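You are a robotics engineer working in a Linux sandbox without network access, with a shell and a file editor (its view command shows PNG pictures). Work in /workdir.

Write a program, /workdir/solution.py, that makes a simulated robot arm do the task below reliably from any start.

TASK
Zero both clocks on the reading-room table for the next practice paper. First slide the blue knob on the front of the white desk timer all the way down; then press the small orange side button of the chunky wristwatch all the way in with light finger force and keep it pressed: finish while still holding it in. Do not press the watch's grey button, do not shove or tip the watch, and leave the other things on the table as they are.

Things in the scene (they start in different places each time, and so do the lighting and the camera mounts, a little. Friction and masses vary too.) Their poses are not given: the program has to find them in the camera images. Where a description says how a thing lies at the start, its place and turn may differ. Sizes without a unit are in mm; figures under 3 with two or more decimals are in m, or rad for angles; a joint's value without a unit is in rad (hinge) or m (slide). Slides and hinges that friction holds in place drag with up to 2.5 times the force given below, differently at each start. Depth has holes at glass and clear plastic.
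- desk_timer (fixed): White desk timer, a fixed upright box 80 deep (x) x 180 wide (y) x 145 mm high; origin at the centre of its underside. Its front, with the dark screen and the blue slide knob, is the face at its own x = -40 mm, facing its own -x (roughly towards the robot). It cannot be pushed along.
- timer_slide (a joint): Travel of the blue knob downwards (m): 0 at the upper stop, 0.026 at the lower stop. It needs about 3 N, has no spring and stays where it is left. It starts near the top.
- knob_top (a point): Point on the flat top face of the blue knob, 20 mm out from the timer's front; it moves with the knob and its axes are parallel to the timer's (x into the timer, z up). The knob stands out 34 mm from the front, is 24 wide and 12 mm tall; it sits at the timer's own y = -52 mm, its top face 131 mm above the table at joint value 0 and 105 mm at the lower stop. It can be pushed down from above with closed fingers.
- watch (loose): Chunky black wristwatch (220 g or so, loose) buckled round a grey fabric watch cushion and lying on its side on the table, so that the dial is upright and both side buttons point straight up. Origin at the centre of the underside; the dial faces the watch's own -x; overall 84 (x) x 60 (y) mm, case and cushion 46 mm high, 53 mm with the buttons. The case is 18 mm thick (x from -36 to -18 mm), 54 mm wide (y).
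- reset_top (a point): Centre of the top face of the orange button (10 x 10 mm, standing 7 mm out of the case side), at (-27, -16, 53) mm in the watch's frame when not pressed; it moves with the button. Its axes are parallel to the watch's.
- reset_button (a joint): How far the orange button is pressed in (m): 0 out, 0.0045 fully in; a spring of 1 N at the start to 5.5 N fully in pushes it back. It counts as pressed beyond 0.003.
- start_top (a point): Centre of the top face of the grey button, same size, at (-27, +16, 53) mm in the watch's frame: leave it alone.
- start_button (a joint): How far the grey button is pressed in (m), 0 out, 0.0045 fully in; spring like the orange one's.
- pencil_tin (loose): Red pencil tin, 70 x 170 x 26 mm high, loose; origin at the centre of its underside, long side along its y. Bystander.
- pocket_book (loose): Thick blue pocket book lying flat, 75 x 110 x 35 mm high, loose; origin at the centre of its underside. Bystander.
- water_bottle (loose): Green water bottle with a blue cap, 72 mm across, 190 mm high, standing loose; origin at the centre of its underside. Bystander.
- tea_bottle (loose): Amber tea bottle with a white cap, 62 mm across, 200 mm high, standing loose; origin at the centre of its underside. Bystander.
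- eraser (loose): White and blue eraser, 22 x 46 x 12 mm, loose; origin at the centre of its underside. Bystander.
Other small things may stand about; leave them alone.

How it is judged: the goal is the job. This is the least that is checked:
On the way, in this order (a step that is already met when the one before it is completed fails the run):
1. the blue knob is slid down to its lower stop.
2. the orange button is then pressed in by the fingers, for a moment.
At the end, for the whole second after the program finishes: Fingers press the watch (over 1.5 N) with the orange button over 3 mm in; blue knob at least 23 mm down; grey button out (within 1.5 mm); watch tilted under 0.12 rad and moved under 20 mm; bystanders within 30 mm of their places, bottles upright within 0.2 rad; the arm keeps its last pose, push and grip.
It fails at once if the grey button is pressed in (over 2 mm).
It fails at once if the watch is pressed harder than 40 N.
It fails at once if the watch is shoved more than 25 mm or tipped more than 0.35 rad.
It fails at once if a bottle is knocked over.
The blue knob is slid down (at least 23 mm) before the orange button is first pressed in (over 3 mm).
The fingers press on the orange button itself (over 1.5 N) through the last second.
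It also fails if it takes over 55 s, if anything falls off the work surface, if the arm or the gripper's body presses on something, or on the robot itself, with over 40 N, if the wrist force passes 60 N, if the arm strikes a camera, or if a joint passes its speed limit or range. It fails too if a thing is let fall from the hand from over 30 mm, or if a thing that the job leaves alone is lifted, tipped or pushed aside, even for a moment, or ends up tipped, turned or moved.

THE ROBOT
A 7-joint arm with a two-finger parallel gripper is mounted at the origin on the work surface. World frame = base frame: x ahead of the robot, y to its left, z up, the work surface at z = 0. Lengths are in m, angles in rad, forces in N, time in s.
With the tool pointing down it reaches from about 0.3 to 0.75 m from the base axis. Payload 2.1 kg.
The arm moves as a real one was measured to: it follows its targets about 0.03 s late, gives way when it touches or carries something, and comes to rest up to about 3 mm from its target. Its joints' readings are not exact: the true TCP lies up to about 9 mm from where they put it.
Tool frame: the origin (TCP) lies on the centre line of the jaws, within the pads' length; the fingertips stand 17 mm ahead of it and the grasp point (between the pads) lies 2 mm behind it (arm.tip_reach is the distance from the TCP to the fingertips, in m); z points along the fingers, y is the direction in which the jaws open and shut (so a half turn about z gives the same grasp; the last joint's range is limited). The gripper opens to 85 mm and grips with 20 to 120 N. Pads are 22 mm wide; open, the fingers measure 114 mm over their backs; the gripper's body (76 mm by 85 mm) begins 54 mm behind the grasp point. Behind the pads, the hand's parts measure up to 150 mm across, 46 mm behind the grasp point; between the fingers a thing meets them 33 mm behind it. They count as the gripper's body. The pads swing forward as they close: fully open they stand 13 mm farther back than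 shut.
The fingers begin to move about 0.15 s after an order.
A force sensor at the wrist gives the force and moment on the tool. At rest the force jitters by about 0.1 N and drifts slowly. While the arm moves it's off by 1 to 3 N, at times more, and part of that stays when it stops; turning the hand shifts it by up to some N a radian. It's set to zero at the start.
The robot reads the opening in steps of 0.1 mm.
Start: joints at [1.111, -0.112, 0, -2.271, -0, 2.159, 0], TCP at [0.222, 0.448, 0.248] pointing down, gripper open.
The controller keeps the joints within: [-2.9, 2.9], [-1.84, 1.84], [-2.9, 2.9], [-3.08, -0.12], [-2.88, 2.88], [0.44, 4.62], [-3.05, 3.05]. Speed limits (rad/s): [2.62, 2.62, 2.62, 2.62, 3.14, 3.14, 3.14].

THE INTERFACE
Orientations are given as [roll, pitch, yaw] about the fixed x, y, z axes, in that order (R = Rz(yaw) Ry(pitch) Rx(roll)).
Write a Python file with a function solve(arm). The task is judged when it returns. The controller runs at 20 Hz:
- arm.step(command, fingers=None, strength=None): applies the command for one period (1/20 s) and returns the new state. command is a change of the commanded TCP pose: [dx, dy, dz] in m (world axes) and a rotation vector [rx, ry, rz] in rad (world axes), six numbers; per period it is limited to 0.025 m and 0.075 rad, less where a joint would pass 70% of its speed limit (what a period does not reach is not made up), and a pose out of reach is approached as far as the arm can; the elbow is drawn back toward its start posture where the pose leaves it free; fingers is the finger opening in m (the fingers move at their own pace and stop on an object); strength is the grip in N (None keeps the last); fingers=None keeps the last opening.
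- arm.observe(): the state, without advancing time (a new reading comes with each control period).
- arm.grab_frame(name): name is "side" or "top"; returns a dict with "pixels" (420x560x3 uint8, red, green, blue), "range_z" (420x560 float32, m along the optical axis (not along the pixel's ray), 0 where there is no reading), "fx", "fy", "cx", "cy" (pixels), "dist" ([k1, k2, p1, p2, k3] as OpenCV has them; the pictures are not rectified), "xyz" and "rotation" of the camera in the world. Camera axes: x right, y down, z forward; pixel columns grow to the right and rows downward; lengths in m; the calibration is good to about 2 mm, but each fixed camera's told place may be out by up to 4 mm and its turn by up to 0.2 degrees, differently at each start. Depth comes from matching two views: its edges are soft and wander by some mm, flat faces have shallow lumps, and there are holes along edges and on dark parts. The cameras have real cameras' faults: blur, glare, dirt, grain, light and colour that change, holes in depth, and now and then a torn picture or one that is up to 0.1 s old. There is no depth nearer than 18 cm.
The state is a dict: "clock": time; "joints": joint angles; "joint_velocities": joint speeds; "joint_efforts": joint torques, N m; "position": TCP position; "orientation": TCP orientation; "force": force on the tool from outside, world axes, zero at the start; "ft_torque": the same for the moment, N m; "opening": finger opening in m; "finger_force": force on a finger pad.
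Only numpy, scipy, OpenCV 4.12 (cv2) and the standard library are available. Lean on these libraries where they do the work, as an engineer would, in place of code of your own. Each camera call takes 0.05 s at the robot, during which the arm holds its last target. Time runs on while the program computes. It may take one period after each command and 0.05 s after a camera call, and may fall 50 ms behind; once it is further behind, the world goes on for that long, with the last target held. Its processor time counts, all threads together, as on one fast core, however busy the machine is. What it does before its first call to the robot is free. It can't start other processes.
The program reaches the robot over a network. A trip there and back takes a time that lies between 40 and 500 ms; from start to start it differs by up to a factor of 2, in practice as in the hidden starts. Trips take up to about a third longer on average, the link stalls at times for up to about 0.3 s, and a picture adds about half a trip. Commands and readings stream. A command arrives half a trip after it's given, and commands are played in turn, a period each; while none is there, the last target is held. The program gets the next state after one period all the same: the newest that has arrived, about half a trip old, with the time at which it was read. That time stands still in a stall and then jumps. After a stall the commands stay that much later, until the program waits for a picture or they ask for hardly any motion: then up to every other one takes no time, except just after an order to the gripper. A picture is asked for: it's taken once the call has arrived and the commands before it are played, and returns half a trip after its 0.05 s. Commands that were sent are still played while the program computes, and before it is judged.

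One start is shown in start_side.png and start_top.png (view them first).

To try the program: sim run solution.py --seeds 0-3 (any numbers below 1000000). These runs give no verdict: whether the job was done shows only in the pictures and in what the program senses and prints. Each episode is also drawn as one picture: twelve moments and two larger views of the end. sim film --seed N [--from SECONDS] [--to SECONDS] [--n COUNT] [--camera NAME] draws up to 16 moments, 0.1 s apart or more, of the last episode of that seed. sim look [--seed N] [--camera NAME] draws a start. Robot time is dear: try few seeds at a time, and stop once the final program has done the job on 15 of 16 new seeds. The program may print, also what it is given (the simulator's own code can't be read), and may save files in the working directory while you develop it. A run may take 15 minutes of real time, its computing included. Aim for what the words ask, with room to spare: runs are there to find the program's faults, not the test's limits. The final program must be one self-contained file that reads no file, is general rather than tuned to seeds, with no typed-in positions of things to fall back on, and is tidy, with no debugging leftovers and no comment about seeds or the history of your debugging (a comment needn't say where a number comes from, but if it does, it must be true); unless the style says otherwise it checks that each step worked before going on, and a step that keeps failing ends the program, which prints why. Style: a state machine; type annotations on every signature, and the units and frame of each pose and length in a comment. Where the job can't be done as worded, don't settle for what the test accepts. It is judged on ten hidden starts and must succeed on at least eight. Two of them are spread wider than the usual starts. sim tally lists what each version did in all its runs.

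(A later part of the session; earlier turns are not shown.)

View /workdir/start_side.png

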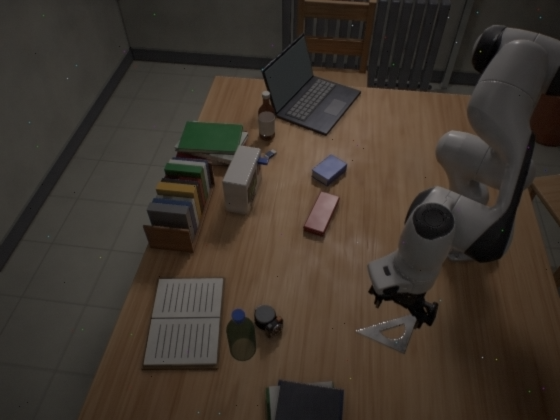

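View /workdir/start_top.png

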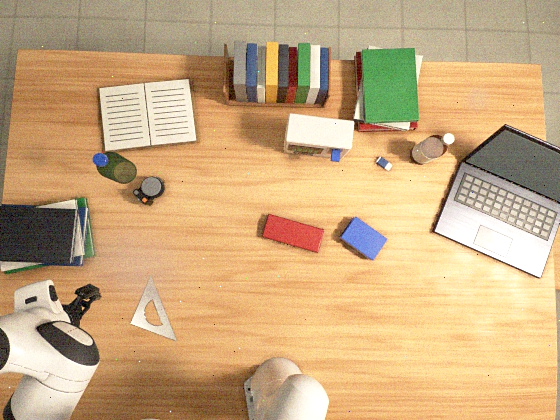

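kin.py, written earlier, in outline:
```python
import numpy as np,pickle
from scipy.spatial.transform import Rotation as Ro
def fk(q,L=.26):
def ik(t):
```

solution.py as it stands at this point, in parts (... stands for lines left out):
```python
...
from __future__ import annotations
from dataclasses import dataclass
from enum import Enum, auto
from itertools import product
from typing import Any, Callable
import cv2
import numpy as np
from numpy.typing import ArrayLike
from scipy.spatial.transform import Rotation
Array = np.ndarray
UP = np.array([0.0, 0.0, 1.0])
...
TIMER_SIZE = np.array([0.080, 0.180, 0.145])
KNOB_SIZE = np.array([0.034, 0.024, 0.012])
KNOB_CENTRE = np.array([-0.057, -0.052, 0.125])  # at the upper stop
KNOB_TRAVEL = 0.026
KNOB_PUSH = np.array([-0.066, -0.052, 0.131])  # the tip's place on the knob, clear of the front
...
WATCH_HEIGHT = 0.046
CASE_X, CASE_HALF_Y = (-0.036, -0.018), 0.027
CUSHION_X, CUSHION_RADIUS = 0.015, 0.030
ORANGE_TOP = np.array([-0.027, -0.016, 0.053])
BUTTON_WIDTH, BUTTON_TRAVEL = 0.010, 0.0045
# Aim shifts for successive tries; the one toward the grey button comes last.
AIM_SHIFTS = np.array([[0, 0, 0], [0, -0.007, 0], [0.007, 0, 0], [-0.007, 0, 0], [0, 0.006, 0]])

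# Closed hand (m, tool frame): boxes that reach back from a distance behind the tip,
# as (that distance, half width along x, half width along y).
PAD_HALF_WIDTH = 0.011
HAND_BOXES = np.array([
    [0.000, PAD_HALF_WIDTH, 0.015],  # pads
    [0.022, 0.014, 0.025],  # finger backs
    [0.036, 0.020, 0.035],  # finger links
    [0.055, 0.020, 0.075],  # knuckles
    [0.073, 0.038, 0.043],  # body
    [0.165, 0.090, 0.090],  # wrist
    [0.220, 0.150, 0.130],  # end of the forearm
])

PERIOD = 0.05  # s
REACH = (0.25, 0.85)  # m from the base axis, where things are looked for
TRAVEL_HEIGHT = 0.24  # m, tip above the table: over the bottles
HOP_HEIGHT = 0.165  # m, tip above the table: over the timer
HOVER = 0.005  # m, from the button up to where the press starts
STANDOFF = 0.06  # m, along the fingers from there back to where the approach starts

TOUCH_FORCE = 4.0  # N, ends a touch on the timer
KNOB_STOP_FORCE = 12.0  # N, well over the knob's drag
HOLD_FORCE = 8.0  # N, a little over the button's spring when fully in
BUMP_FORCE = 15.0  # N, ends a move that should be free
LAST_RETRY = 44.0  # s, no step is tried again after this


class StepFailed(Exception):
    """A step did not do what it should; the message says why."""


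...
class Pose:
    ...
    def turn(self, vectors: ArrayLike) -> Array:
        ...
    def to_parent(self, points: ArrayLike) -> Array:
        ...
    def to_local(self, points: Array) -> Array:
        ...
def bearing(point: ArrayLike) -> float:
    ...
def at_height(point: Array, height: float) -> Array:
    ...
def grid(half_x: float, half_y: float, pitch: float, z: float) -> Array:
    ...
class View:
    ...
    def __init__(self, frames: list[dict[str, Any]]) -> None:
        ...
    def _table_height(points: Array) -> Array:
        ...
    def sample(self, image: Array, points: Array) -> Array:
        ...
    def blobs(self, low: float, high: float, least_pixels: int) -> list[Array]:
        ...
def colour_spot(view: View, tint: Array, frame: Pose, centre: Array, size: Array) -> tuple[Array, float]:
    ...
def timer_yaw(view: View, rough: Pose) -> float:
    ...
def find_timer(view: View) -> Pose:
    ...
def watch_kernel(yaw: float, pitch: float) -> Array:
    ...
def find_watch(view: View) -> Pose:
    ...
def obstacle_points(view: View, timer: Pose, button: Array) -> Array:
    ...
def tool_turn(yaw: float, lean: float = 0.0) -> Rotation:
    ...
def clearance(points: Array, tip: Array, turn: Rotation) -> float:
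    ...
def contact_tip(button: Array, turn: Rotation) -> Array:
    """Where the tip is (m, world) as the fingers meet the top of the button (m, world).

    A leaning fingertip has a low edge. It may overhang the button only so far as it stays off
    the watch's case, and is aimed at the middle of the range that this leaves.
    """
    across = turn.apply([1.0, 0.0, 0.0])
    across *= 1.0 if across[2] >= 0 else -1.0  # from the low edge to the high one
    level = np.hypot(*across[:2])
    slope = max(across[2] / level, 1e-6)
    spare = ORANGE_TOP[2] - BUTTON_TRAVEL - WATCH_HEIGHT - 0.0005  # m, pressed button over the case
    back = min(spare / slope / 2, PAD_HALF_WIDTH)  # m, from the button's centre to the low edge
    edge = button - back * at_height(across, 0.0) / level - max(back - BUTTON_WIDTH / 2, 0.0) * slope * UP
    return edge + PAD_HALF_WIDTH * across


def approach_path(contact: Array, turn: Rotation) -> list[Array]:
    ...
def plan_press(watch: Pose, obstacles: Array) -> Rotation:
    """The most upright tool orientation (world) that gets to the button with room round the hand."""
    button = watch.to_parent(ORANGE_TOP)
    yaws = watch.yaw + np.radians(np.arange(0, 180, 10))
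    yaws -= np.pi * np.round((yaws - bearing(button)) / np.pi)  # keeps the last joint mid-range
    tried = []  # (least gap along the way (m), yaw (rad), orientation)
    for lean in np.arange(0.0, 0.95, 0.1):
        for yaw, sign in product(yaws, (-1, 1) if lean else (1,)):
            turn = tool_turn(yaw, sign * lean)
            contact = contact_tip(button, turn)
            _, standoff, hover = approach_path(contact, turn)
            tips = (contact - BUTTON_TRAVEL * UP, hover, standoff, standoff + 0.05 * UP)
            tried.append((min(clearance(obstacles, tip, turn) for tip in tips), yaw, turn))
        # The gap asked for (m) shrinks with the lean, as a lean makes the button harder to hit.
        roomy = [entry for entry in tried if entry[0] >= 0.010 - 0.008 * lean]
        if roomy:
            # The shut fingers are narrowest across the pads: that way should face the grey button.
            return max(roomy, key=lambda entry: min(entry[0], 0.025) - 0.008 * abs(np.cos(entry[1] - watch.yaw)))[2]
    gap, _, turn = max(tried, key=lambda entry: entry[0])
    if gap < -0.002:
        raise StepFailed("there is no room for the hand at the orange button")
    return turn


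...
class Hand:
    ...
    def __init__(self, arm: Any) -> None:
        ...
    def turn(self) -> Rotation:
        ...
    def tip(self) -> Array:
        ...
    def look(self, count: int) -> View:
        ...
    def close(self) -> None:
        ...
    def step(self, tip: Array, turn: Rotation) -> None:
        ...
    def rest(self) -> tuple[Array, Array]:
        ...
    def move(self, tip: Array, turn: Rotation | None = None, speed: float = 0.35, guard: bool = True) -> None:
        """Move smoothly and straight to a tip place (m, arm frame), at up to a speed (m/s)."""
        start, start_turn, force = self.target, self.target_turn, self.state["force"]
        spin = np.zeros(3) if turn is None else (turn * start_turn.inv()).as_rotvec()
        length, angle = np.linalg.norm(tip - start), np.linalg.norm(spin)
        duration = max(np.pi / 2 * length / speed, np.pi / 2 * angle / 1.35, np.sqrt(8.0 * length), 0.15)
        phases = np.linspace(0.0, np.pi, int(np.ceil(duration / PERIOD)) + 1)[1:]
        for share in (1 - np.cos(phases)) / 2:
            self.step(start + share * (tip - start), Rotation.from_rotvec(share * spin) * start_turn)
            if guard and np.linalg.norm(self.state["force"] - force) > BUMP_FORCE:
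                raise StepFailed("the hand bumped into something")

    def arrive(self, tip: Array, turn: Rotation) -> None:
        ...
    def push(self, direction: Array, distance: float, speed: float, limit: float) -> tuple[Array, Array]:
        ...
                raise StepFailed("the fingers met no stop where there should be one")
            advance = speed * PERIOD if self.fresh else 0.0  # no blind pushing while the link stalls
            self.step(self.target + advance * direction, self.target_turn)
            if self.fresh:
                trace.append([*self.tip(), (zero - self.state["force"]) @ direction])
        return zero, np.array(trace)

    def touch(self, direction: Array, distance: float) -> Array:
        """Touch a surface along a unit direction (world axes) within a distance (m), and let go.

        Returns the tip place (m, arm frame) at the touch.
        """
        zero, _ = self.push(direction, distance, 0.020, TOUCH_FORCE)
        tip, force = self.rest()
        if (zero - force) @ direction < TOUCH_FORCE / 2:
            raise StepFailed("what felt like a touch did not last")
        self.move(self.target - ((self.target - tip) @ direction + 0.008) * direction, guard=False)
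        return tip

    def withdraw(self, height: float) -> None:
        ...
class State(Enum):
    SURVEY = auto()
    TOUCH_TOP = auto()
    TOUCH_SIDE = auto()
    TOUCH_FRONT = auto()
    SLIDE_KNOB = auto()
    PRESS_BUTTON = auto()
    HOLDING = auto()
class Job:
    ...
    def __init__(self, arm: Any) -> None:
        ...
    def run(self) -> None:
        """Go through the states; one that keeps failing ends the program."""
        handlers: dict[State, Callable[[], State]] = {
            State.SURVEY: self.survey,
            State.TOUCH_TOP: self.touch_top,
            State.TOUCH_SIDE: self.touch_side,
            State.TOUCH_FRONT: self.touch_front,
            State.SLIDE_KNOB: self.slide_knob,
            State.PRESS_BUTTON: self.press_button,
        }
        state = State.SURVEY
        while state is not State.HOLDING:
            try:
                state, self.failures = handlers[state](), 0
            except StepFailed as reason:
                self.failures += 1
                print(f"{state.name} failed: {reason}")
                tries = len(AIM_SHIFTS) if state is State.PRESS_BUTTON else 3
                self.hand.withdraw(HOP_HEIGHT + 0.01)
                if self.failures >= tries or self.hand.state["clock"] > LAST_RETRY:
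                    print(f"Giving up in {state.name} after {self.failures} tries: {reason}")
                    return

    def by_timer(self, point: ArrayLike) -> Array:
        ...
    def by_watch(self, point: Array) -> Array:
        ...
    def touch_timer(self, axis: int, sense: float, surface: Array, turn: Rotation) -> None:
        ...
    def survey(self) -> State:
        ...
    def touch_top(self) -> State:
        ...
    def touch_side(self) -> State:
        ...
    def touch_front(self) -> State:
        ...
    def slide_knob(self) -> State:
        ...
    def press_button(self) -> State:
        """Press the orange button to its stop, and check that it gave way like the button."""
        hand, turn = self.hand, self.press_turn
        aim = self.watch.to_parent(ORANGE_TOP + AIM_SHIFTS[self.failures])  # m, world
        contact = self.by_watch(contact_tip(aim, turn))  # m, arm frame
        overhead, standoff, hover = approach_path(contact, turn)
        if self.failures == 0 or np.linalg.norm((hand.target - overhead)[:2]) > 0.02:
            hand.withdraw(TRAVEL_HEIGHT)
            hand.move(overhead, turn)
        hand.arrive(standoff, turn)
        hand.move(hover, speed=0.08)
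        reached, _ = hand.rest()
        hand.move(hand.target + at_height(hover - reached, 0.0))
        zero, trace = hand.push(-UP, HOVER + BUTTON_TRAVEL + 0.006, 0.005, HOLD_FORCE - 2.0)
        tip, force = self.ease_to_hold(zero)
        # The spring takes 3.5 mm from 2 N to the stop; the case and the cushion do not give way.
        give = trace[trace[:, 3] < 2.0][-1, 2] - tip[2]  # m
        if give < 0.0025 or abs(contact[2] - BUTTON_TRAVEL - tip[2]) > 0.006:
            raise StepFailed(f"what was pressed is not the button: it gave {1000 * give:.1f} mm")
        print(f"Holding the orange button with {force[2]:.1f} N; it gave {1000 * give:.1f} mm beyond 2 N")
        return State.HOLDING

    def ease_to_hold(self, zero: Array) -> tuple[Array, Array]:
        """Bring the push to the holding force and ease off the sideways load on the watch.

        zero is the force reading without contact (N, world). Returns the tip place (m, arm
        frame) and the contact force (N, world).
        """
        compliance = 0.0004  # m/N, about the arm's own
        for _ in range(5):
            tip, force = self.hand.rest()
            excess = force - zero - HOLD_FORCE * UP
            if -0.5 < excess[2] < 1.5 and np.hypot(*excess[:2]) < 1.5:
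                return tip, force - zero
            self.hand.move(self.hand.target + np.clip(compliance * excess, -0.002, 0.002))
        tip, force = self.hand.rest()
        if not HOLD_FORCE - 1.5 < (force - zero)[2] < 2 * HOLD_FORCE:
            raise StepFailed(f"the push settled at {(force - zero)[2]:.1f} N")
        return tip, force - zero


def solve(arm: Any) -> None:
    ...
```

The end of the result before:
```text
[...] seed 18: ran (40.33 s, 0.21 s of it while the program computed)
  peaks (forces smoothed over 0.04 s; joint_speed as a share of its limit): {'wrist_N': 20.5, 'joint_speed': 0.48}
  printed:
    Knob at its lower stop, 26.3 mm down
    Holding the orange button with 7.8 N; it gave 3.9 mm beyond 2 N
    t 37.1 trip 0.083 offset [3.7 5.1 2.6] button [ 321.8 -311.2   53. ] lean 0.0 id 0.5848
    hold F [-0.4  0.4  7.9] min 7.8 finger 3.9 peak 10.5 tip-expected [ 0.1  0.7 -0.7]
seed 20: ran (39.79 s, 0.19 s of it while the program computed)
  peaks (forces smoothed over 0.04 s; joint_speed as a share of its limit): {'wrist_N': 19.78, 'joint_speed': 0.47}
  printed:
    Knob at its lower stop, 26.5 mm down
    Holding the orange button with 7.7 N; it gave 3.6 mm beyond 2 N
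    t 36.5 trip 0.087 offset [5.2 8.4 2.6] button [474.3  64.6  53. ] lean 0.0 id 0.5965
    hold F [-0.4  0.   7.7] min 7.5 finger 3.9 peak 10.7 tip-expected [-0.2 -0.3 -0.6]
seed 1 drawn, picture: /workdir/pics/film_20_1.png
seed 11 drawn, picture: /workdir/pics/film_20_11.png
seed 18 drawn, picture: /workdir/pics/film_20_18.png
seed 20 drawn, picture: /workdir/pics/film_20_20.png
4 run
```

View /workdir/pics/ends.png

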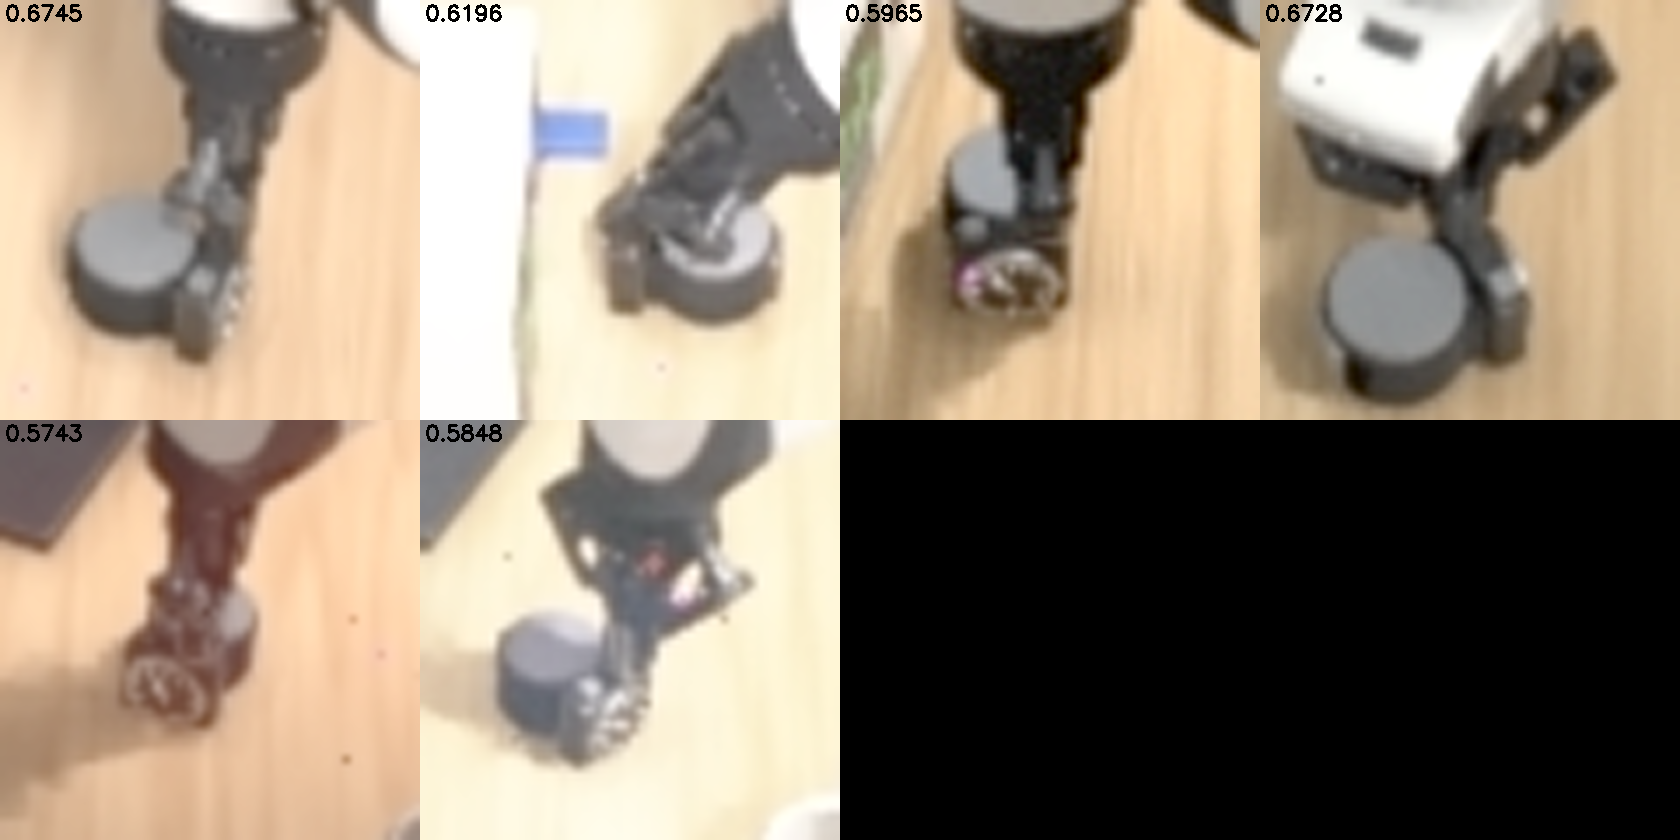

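```bash
cd /workdir; cat > pm.py <<'E'
from solution import *
import io,contextlib
with contextlib.redirect_stdout(io.StringIO()): import kin
class V: points=np.zeros((1,1,3)); height=np.zeros((1,1))
def ik(t,R):
    q=np.array([np.arctan2(t[1],t[0]),0,0,-2.2,0,2.2,0])
    for _ in range(40):
        p,Rq,J=kin.fk(q,.2804);q=q+.5*np.linalg.pinv(J)@np.r_[t-p,(R*Rotation.from_matrix(Rq).inv()).as_rotvec()]
    return q
T=Pose(np.array([.56,0,0]),0.)
for x in(-.062,-.07,-.078,-.086,-.094,-.102):
    r=[]
    for y in(-.09,-.07,-.052,-.03,0,.05):
        b=T.to_parent([x,y,.053]); W=Pose(np.zeros(3),2.5); W.origin=b-W.turn(ORANGE_TOP); ob=obstacle_points(V,T,b)
        try:
            R=plan_press(W,ob); c=contact_tip(b,R); g=min(clearance(ob,c+z*UP,R) for z in(-.0045,.005))
            r.append('%5.1f/%4.1f/q4 %.2f'%(R.as_euler('xyz')[1],g*1e3,min(ik(p,R)[3] for p in approach_path(c,R))))
        except StepFailed: r.append('       none        ')
    print(x,*r)
E
python3 pm.py
sed 's/    j.run(); t=/    sv=j.slide_knob\n    def bad():\n        r=sv(); j.watch.origin=j.watch.origin+j.watch.turn([0,-.019,0]); return r\n    j.slide_knob=bad\n    j.run(); t=/' wrap.txt | cat solution.py - > exp.py; sim run exp.py --seeds 4;  sim run dev.py --seeds 2
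```

```text
-0.062  -0.8/ 4.1/q4 -2.72  -0.9/ 1.8/q4 -2.34        none          -0.9/-1.0/q4 -3.03  -0.7/ 5.5/q4 -2.98  -0.6/ 6.1/q4 -2.93
-0.07  -0.5/ 8.3/q4 -2.50  -0.9/ 5.2/q4 -2.52  -0.9/ 0.0/q4 -3.13  -0.9/ 5.1/q4 -2.95  -0.6/ 5.9/q4 -4.47  -0.4/11.4/q4 -2.81
-0.078  -0.4/ 8.4/q4 -2.52  -0.8/ 6.8/q4 -2.54  -0.9/ 6.1/q4 -3.15  -0.7/ 5.5/q4 -2.86  -0.5/ 7.6/q4 -2.83  -0.3/13.9/q4 -2.74
-0.086  -0.3/10.9/q4 -2.58  -0.6/ 5.9/q4 -2.57  -0.6/ 5.3/q4 -3.00  -0.5/ 6.7/q4 -2.81  -0.4/10.9/q4 -2.81  -0.1/12.2/q4 -2.57
-0.094  -0.1/13.7/q4 -2.55  -0.4/ 7.9/q4 -2.71  -0.4/ 7.2/q4 -2.86  -0.4/ 9.9/q4 -2.86  -0.1/11.6/q4 -2.60   0.0/13.7/q4 -2.51
-0.102   0.0/16.0/q4 -2.51  -0.1/11.3/q4 -2.60  -0.1/10.6/q4 -2.62  -0.1/12.9/q4 -2.63   0.0/13.2/q4 -2.54   0.0/19.3/q4 -2.53
seed 4: ran (49.62 s, 0.2 s of it while the program computed)
  peaks (forces smoothed over 0.04 s; joint_speed as a share of its limit): {'wrist_N': 18.22, 'joint_speed': 0.45}
  printed:
    Knob at its lower stop, 26.4 mm down
    PRESS_BUTTON failed: what was pressed is not the button: it gave 0.4 mm
    PRESS_BUTTON failed: the fingers met no stop where there should be one
    Giving up in PRESS_BUTTON after 2 tries: the fingers met no stop where there should be one
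    t 46.4 trip 0.074 offset [9.6 7.3 2.8] button [477.7 175.9  53. ] lean 0.0 id 0.6814
    hold F [ 0.3  0.1 -0. ] min -0.4 finger 0.0 peak 11.1 tip-expected [ -5.3  -3.7 119.7]
seed 4 drawn, picture: /workdir/pics/film_21_4.png
1 run
seed 2: ran (39.8 s, 0.32 s of it while the program computed)
  peaks (forces smoothed over 0.04 s; joint_speed as a share of its limit): {'wrist_N': 19.78, 'joint_speed': 0.7}
  printed:
    Knob at its lower stop, 26.7 mm down
    Holding the orange button with 6.7 N; it gave 3.9 mm beyond 2 N
    t 36.7 trip 0.05 offset [0.1 4.5 2.9] button [551.3 -50.9  53. ] lean -0.5 id 0.6407
    hold F [-0.1 -0.   6.6] min 6.5 finger 3.4 peak 10.1 tip-expected [-0.4  0.1 -2.5]
seed 2 drawn, picture: /workdir/pics/film_22_2.png
1 run
```

```bash
cd /workdir; sim tally; python3 - <<'E'
import pickle,numpy as np
np.set_printoptions(precision=2,suppress=True,floatmode='fixed')
L=pickle.load(open('data/r_0.6407.pkl','rb'))['log']; l=[x for x in L if x['clock']>30.3]
for x in l[::3]: print('%.2f'%x['clock'],(x['position']-l[-1]['position'])*1e3,x['force'],round(x['finger_force'],1))
E
```

```text
version 1, cap.py: 12 runs, on seeds 0-5,11-12,15,18,20,25; peak wrist force 0 N, highest fall 0 mm, largest shift of a thing to be left alone 0 mm
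version 2, exp.py: 1 runs, on seeds 3; peak wrist force 17 N, highest fall 0 mm, largest shift of a thing to be left alone 0 mm
version 3, dev.py: 2 runs, on seeds 0,5; peak wrist force 21 N, highest fall 0 mm, largest shift of a thing to be left alone 1 mm
version 4, exp.py: 1 runs, on seeds 3; peak wrist force 8 N, highest fall 0 mm, largest shift of a thing to be left alone 0 mm
version 5, dev.py: 5 runs, on seeds 1-2,11,18,20; peak wrist force 21 N, highest fall 0 mm, largest shift of a thing to be left alone 0 mm
version 6, exp.py: 1 runs, on seeds 4; peak wrist force 18 N, highest fall 0 mm, largest shift of a thing to be left alone 0 mm
The program as it stands hasn't run.
30.34 [ 0.62 -0.39 12.79] [-0.37 -0.12  0.30] 0.0
30.48 [ 0.71 -0.22 12.85] [-0.43 -0.20  0.21] 0.0
30.63 [ 0.73 -0.31 12.79] [-0.74 -0.14  0.10] 0.0
30.63 [ 0.73 -0.31 12.79] [-0.74 -0.14  0.10] 0.0
30.94 [ 0.34 -0.21 11.30] [-0.26 -0.21  0.25] 0.0
31.09 [ 0.42 -0.32 11.30] [-0.27 -0.31  0.02] 0.0
31.24 [ 0.46 -0.28 11.19] [-0.22 -0.41  0.32] 0.0
31.39 [ 0.24 -0.20 10.26] [-0.15 -0.07  0.00] 0.0
31.54 [ 0.32 -0.16  9.45] [-0.34 -0.18 -0.11] 0.0
31.69 [ 0.26 -0.08  8.74] [-0.41 -0.09  0.17] 0.0
31.84 [ 0.26 -0.05  7.98] [-0.29 -0.07 -0.15] 0.0
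31.99 [ 0.27 -0.07  7.24] [-0.26 -0.07 -0.09] 0.0
32.14 [ 0.26 -0.04  6.48] [-0.23 -0.11  0.14] 0.0
32.29 [ 0.25 -0.04  5.71] [-0.16 -0.10 -0.01] 0.0
32.44 [ 0.27 -0.05  4.99] [-0.60  0.07  0.67] 0.4
32.59 [ 0.31 -0.06  4.76] [-1.12 -0.23  1.36] 0.6
32.74 [ 0.33 -0.05  4.13] [-1.35  0.02  1.80] 0.8
32.89 [ 0.33 -0.07  3.66] [-1.49  0.03  2.25] 1.1
33.04 [ 0.31 -0.06  3.29] [-1.43  0.25  2.76] 1.2
33.19 [ 0.40 -0.04  2.67] [-1.52  0.06  3.07] 1.5
33.34 [ 0.42 -0.06  2.18] [-1.89  0.21  3.63] 1.7
33.49 [ 0.51 -0.08  1.65] [-1.99  0.17  4.14] 2.0
33.64 [ 0.58 -0.07  1.11] [-2.05  0.49  4.66] 2.3
33.79 [ 0.66 -0.10  0.62] [-2.30  0.29  5.37] 2.5
33.94 [ 0.76 -0.11  0.13] [-2.37 -0.13  6.25] 3.3
34.09 [ 1.10 -0.13  0.13] [-2.37  0.36  7.32] 3.6
34.25 [ 1.40 -0.16  0.08] [-2.55  0.16  8.68] 4.2
34.39 [ 1.68 -0.20  0.02] [-3.05  0.55  9.76] 4.9
34.47 [ 1.80 -0.17  0.05] [-2.68  0.50  9.72] 4.8
34.69 [ 1.82 -0.18  0.05] [-2.77  0.53  9.52] 4.8
34.84 [ 1.83 -0.15  0.07] [-2.84  0.18  9.27] 4.6
35.00 [ 1.84 -0.17  0.10] [-3.10  0.18  9.27] 4.5
35.14 [ 1.76 -0.11  0.07] [-2.91  0.16  9.39] 4.7
35.29 [ 1.37 -0.08 -0.00] [-3.11  0.12  9.73] 4.8
35.44 [ 1.17 -0.08 -0.03] [-2.65  0.16  9.36] 4.6
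35.59 [ 0.10  0.00 -0.02] [-1.64 -0.26  7.10] 3.5
35.74 [ 0.11 -0.01 -0.01] [-1.38 -0.03  6.72] 3.5
35.89 [0.12 0.01 0.02] [-0.98 -0.12  6.74] 3.4
36.04 [ 0.06 -0.02  0.01] [-0.79  0.02  6.85] 3.4
36.19 [ 0.03 -0.01 -0.02] [-0.80 -0.10  6.88] 3.4
36.34 [ 0.06 -0.01  0.01] [-0.69 -0.09  6.64] 3.4
36.49 [-0.01  0.01 -0.01] [-0.57 -0.14  6.60] 3.4
36.64 [-0.01  0.01 -0.01] [-0.38 -0.22  6.53] 3.4
36.79 [ 0.00 -0.03  0.00] [-0.31 -0.08  6.64] 3.4
36.94 [ 0.01 -0.01 -0.00] [-0.30 -0.29  6.85] 3.4
37.09 [-0.03 -0.02 -0.03] [-0.36 -0.24  6.68] 3.4
37.24 [ 0.00 -0.01 -0.01] [-0.46 -0.17  6.88] 3.4
37.39 [-0.02  0.01 -0.03] [-0.45 -0.07  6.84] 3.4
37.54 [0.01 0.00 0.01] [-0.56 -0.07  6.71] 3.4
37.59 [-0.00 -0.01 -0.00] [-0.42 -0.22  6.71] 3.4
37.84 [ 0.00 -0.02  0.01] [-0.44 -0.25  6.61] 3.4
```

```bash
cd /workdir; python3 - <<'E'
s=open('solution.py').read()
def rep(a,b):
    global s
    assert s.count(a)==1,a
    s=s.replace(a,b)
a=s.index("    def push("); b=s.index("    def touch(")
s=s[:a]+'''    def push(self, direction: Array, distance: float, speed: float, limit: float,
             gentle: bool = False) -> tuple[Array, Array]:
        """Advance along a unit direction (world axes) at a speed (m/s) until a force (N) opposes it.

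        Fails if that takes more than the distance (m). A gentle push slows down near the limit
        and gives way to sideways force. Returns the force reading before the push (N, world)
        and rows of (tip place (m, arm frame), opposing force (N)) on the way.
        """
        start, zero = self.rest()
        trace = [[*start, 0.0]]
        first_target = self.target
        while min(row[3] for row in trace[-2:]) < limit:
            overdriven = (self.target - first_target) @ direction > distance + 0.02
            if (self.tip() - start) @ direction > distance or overdriven:
                raise StepFailed("the fingers met no stop where there should be one")
            velocity = speed * direction  # m/s, world axes
            if gentle and trace[-1][3] > 0.8:
                sideways = self.state["force"] - zero + trace[-1][3] * direction  # N
                velocity = velocity * (0.5 if trace[-1][3] > 0.75 * limit else 1.0) + YIELD * sideways
            # No blind pushing while the link stalls.
            self.step(self.target + velocity * (PERIOD if self.fresh else 0.0), self.target_turn)
            if self.fresh:
                trace.append([*self.tip(), (zero - self.state["force"]) @ direction])
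        return zero, np.array(trace)

'''+s[b:]
rep("LAST_RETRY = 44.0","YIELD = 0.0016  # m/s per N of sideways force, in a gentle push\nLAST_RETRY = 46.0")
rep("0.005, HOLD_FORCE - 2.0)","0.005, HOLD_FORCE - 1.0, gentle=True)")
a=s.index("        compliance = 0.0004"); b=s.index("def solve")
s=s[:a]+'''        compliance = 0.0005  # m/N, about the arm's own
        for _ in range(6):
            tip, force = self.hand.rest()
            excess = force - zero - HOLD_FORCE * UP
            if -1.0 < excess[2] < 2.0 and np.hypot(*excess[:2]) < 1.5:
                return tip, force - zero
            self.hand.move(self.hand.target + np.clip(compliance * excess, -0.002, 0.002))
        tip, force = self.hand.rest()
        if not HOLD_FORCE - 1.5 < (force - zero)[2] < 2 * HOLD_FORCE:
            raise StepFailed(f"the push settled at {(force - zero)[2]:.1f} N")
        return tip, force - zero


'''+s[b:]
rep('''                tries = len(AIM_SHIFTS) if state is State.PRESS_BUTTON else 3
                self.hand.withdraw(HOP_HEIGHT + 0.01)
''','''                at_watch = state is State.PRESS_BUTTON
                tries = len(AIM_SHIFTS) if at_watch else 3
                self.hand.withdraw(ORANGE_TOP[2] + STANDOFF if at_watch else HOP_HEIGHT + 0.01)
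''')
rep('''            tips = (contact -''','''            if lean and np.hypot(*(standoff - turn.apply([0.0, 0.0, WRIST_BEHIND_TIP]))[:2]) < WRIST_LEAST_RADIUS:
                continue
            tips = (contact -''')
rep("\nPERIOD = 0.05","WRIST_BEHIND_TIP = 0.28  # m, along the tool axis\nWRIST_LEAST_RADIUS = 0.29  # m from the base axis; any nearer and the elbow is about fully folded\n\nPERIOD = 0.05")
open('solution.py','w').write(s)
E
python3 pm.py; cat solution.py wrap.txt > dev.py; sim run dev.py --seeds 2,5,25
```

```text
-0.062  -0.8/ 4.1/q4 -2.72  -0.9/ 1.8/q4 -2.34        none          -0.9/-1.2/q4 -2.92  -0.6/ 4.8/q4 -2.92  -0.6/ 6.1/q4 -2.93
-0.07  -0.5/ 8.3/q4 -2.50  -0.9/ 5.2/q4 -2.52        none          -0.9/ 5.1/q4 -2.95  -0.6/ 5.9/q4 -4.47  -0.4/11.4/q4 -2.81
-0.078  -0.4/ 8.4/q4 -2.52  -0.8/ 6.8/q4 -2.54  -0.9/ 0.9/q4 -2.91  -0.7/ 5.5/q4 -2.86  -0.5/ 7.6/q4 -2.83  -0.3/13.9/q4 -2.74
-0.086  -0.3/10.9/q4 -2.58  -0.6/ 5.9/q4 -2.57  -0.6/ 5.3/q4 -3.00  -0.5/ 6.7/q4 -2.81  -0.4/10.9/q4 -2.81  -0.1/12.2/q4 -2.57
-0.094  -0.1/13.7/q4 -2.55  -0.4/ 7.9/q4 -2.71  -0.4/ 7.2/q4 -2.86  -0.4/ 9.9/q4 -2.86  -0.1/11.6/q4 -2.60   0.0/13.7/q4 -2.51
-0.102   0.0/16.0/q4 -2.51  -0.1/11.3/q4 -2.60  -0.1/10.6/q4 -2.62  -0.1/12.9/q4 -2.63   0.0/13.2/q4 -2.54   0.0/19.3/q4 -2.53
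seed 2: ran (37.68 s, 0.32 s of it while the program computed)
  peaks (forces smoothed over 0.04 s; joint_speed as a share of its limit): {'wrist_N': 19.78, 'joint_speed': 0.7}
  printed:
    Knob at its lower stop, 26.7 mm down
    Holding the orange button with 8.8 N; it gave 4.0 mm beyond 2 N
    t 34.6 trip 0.05 offset [0.1 4.5 2.9] button [551.3 -50.9  53. ] lean -0.5 id 0.6407
    hold F [-1.7  0.3  9. ] min 8.8 finger 4.6 peak 9.2 tip-expected [-0.3  0.  -2.7]
seed 5: ran (40.85 s, 0.27 s of it while the program computed)
  peaks (forces smoothed over 0.04 s; joint_speed as a share of its limit): {'wrist_N': 18.83, 'joint_speed': 0.7}
  printed:
    Knob at its lower stop, 26.5 mm down
    Holding the orange button with 7.7 N; it gave 4.0 mm beyond 2 N
    t 37.6 trip 0.109 offset [7.7 4.1 2.8] button [539.4 -17.4  53. ] lean -0.7 id 0.6196
    hold F [-0.2 -0.1  7.7] min 7.5 finger 3.9 peak 9.3 tip-expected [-0.4 -0.1 -3.4]
seed 25: ran (40.08 s, 0.18 s of it while the program computed)
  peaks (forces smoothed over 0.04 s; joint_speed as a share of its limit): {'wrist_N': 18.36, 'joint_speed': 0.47}
  printed:
    Knob at its lower stop, 26.4 mm down
    Holding the orange button with 7.7 N; it gave 3.8 mm beyond 2 N
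    t 36.6 trip 0.09 offset [9.4 5.9 2.6] button [465.3 -13.3  53. ] lean 0.0 id 0.5859
    hold F [-1.2 -0.   7.7] min 7.3 finger 3.9 peak 7.8 tip-expected [-0.2 -0.1 -0.6]
seed 2 drawn, picture: /workdir/pics/film_25_2.png
seed 5 drawn, picture: /workdir/pics/film_25_5.png
seed 25 drawn, picture: /workdir/pics/film_25_25.png
3 run
```

```bash
cd /workdir; cat solution.py > exp.py; cat >> exp.py <<'E'
def solve(arm):
    j=Job(arm); j.survey(); j.touch_top(); y=j.timer.yaw; h=j.hand
    for yaw,l in[(y+np.pi/2,l) for l in(.35,.7,-.35,-.7)]+[(y,-.35),(y,-.7)]:
        R=tool_turn(yaw,l); s=j.by_timer([-.01,-.02,.145]); h.arrive(s+(.012+.011*np.sin(abs(l)))*UP,R)
        t=h.touch(-UP,.03); la=np.arcsin(abs(h.turn().as_matrix()[2,0])); print(round(yaw-y,2),l,round(la,3),'height',round((t[2]-s[2])*1e3,2),'model',round(11*np.sin(la),2),h.state['clock'])
E
sim run exp.py --seeds 3; python3 - <<'E'
import pickle,numpy as np
L=pickle.load(open('data/r_0.6196.pkl','rb'))['log']; V=np.abs([x['joint_velocities'] for x in L])/[2.62,2.62,2.62,2.62,3.14,3.14,3.14]
print(V.max(0).round(2),[round(L[i]['clock'],1) for i in V.argmax(0)]); Q=np.array([x['joints'] for x in L]); print(Q.min(0).round(2),Q.max(0).round(2))
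E
```

```text
seed 3: ran (30.75 s, 0.17 s of it while the program computed)
  peaks (forces smoothed over 0.04 s; joint_speed as a share of its limit): {'wrist_N': 13.95, 'joint_speed': 0.78}
  printed:
    1.57 0.35 0.349 height 2.32 model 3.76 10.7417
    1.57 0.7 0.702 height 4.0 model 7.1 13.9917
    1.57 -0.35 0.351 height 2.28 model 3.79 18.05
    1.57 -0.7 0.702 height 4.52 model 7.11 21.6
    0.0 -0.35 0.353 height 3.09 model 3.81 25.75
    0.0 -0.7 0.659 height 4.55 model 6.73 29.35
seed 3 drawn, picture: /workdir/pics/film_26_3.png
1 run
[0.24 0.25 0.29 0.39 0.46 0.37 0.7 ] [28.1, 27.6, 28.1, 27.7, 28.1, 27.7, 27.9]
[-0.38 -0.31 -0.48 -2.63 -1.88  2.05 -1.8 ] [ 1.11  0.35  0.44 -1.84  0.1   2.78  2.41]
```

```bash
cd /workdir; python3 - <<'E'
s=open('solution.py').read()
def rep(a,b):
    global s
    assert s.count(a)==1,a
    s=s.replace(a,b)
rep("PAD_HALF_WIDTH = 0.011\n","PAD_HALF_WIDTH = 0.011\nTIP_HALF_WIDTH = 0.0067  # along x, at the very end, where the pads narrow\n")
rep("min(spare / slope / 2, PAD_HALF_WIDTH)","min(spare / slope / 2, TIP_HALF_WIDTH)")
rep("return edge + PAD_HALF_WIDTH * across","return edge + TIP_HALF_WIDTH * across")
rep("        duration = max(np.pi / 2 * length / speed, np.pi / 2 * angle / 1.35,","        rate = 1.35 if np.hypot(*spin[:2]) < 0.15 else 0.7  # rad/s; a lean works the wrist joints hard\n        duration = max(np.pi / 2 * length / speed, np.pi / 2 * angle / rate,")
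rep("            hand.move(overhead, turn)\n","            hand.arrive(overhead, turn)\n")
open('solution.py','w').write(s)
E
cat > pm2.py <<'E'
from solution import *
import io,contextlib
with contextlib.redirect_stdout(io.StringIO()): import kin
class V: points=np.zeros((1,1,3)); height=np.zeros((1,1))
q0=np.array([1.111,-.112,0,-2.271,0,2.159,0])
def go(q,t,R,n=40):
    p0,R0,_=kin.fk(q,.2804);R0=Rotation.from_matrix(R0);sp=(R*R0.inv()).as_rotvec();Q=[]
    for s in np.r_[np.linspace(0,1,n),1,1]:
        p,Rq,J=kin.fk(q,.2804);Ji=J.T@np.linalg.inv(J@J.T+1e-5*np.eye(6))
        q=q+Ji@np.r_[p0+s*(t-p0)-p,(Rotation.from_rotvec(s*sp)*R0*Rotation.from_matrix(Rq).inv()).as_rotvec()]+(np.eye(7)-Ji@J)@(np.eye(7)[2]*-q[2]*.05);Q.append(q)
    return Q
rng=np.random.default_rng(1)
for i in range(36):
    T=Pose(np.array([rng.uniform(.56,.68),rng.uniform(-.1,.1),0]),rng.uniform(-.5,.5)); l=np.array([rng.uniform(-.095,-.078),rng.uniform(-.09,.03),.053])
    b=T.to_parent(l); W=Pose(np.zeros(3),rng.uniform(0,6.3)); W.origin=b-W.turn(ORANGE_TOP); ob=obstacle_points(V,T,b)
    R=plan_press(W,ob); c=contact_tip(b,R); g=min(clearance(ob,c+z*UP,R) for z in(-.0045,.005))
    Q=go(q0,T.to_parent([-.066,-.052,.24]),tool_turn(T.yaw))[-1:]
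    for p in approach_path(c,R): Q+=go(Q[-1],p,R)
    Q=np.array(Q); print(l[:2].round(3),'lean',R.as_euler('xyz')[1].round(1),'gap',round(g*1e3,1),'q4',Q[:,3].min().round(2),'q5',abs(Q[:,4]).max().round(2),'q6',Q[:,5].max().round(2),'q7',abs(Q[:,6]).max().round(2))
E
python3 pm2.py
```

```text
[-0.079 -0.053] lean -0.7 gap 6.0 q4 -2.73 q5 2.11 q6 2.9 q7 2.47
[-0.095  0.   ] lean -0.1 gap 12.0 q4 -2.27 q5 0.08 q6 2.67 q7 0.28
[-0.087 -0.074] lean -0.4 gap 8.2 q4 -2.67 q5 1.13 q6 2.9 q7 1.66
[-0.09  -0.032] lean -0.4 gap 10.0 q4 -2.74 q5 0.77 q6 3.22 q7 0.75
[-0.09  -0.071] lean -0.4 gap 7.8 q4 -2.28 q5 0.79 q6 2.68 q7 1.68
[-0.082 -0.016] lean -0.4 gap 9.2 q4 -2.61 q5 0.64 q6 3.16 q7 0.71
[-0.094 -0.013] lean -0.1 gap 10.8 q4 -2.59 q5 0.1 q6 2.78 q7 0.48
[-0.086 -0.029] lean -0.4 gap 7.0 q4 -2.55 q5 0.75 q6 3.1 q7 0.89
[-0.082 -0.067] lean -0.6 gap 6.9 q4 -2.83 q5 1.01 q6 3.66 q7 1.68
[-0.08   0.015] lean -0.3 gap 10.6 q4 -2.63 q5 0.62 q6 2.98 q7 0.92
[-0.083  0.01 ] lean -0.3 gap 13.9 q4 -2.64 q5 0.13 q6 3.06 q7 0.46
[-0.079 -0.072] lean -0.6 gap 7.8 q4 -2.25 q5 0.87 q6 2.31 q7 2.3
[-0.095 -0.009] lean -0.1 gap 11.4 q4 -2.24 q5 0.09 q6 2.66 q7 0.27
[-0.091  0.002] lean -0.1 gap 10.3 q4 -2.25 q5 0.07 q6 2.66 q7 0.21
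[-0.092 -0.045] lean -0.4 gap 9.6 q4 -2.35 q5 0.8 q6 2.9 q7 1.26
[-0.095 -0.059] lean -0.3 gap 8.6 q4 -2.51 q5 0.38 q6 2.98 q7 0.58
[-0.083 -0.012] lean -0.4 gap 8.7 q4 -2.73 q5 1.23 q6 2.98 q7 1.59
[-0.089 -0.025] lean -0.3 gap 9.1 q4 -2.42 q5 0.14 q6 2.97 q7 0.44
[-0.094 -0.059] lean -0.3 gap 8.2 q4 -2.44 q5 0.12 q6 2.98 q7 0.22
[-0.088 -0.01 ] lean -0.2 gap 9.0 q4 -2.39 q5 0.17 q6 2.82 q7 0.48
[-0.089 -0.036] lean -0.4 gap 7.1 q4 -2.63 q5 0.16 q6 3.2 q7 0.25
[-0.09  -0.052] lean -0.4 gap 7.4 q4 -2.85 q5 0.65 q6 3.28 q7 0.55
[-0.082 -0.018] lean -0.4 gap 8.4 q4 -2.45 q5 0.45 q6 3.09 q7 0.58
[-0.087 -0.064] lean -0.5 gap 8.4 q4 -2.67 q5 1.62 q6 3.03 q7 1.83
[-0.082 -0.027] lean -0.5 gap 8.3 q4 -2.55 q5 1.27 q6 2.8 q7 1.92
[-0.081 -0.075] lean -0.5 gap 6.5 q4 -2.5 q5 1.36 q6 3.0 q7 1.64
[-0.081 -0.043] lean -0.6 gap 5.7 q4 -2.91 q5 0.83 q6 3.75 q7 1.31
[-0.09  -0.043] lean -0.4 gap 7.5 q4 -2.65 q5 0.06 q6 3.21 q7 0.07
[-0.089 -0.013] lean -0.2 gap 8.8 q4 -2.59 q5 0.13 q6 2.91 q7 0.28
[-0.087  0.027] lean -0.2 gap 13.1 q4 -2.38 q5 0.35 q6 2.74 q7 1.1
[-0.08  -0.088] lean -0.3 gap 8.7 q4 -2.44 q5 0.61 q6 2.83 q7 1.22
[-0.085  0.007] lean -0.2 gap 10.6 q4 -2.25 q5 0.14 q6 2.77 q7 0.62
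[-0.087 -0.045] lean -0.5 gap 9.0 q4 -2.68 q5 1.47 q6 2.88 q7 1.97
[-0.088  0.005] lean -0.2 gap 13.0 q4 -2.64 q5 0.07 q6 2.93 q7 0.26
[-0.09   0.004] lean -0.1 gap 9.8 q4 -2.24 q5 0.07 q6 2.66 q7 0.28
[-0.082 -0.026] lean -0.5 gap 7.8 q4 -2.72 q5 1.46 q6 2.85 q7 2.01
```

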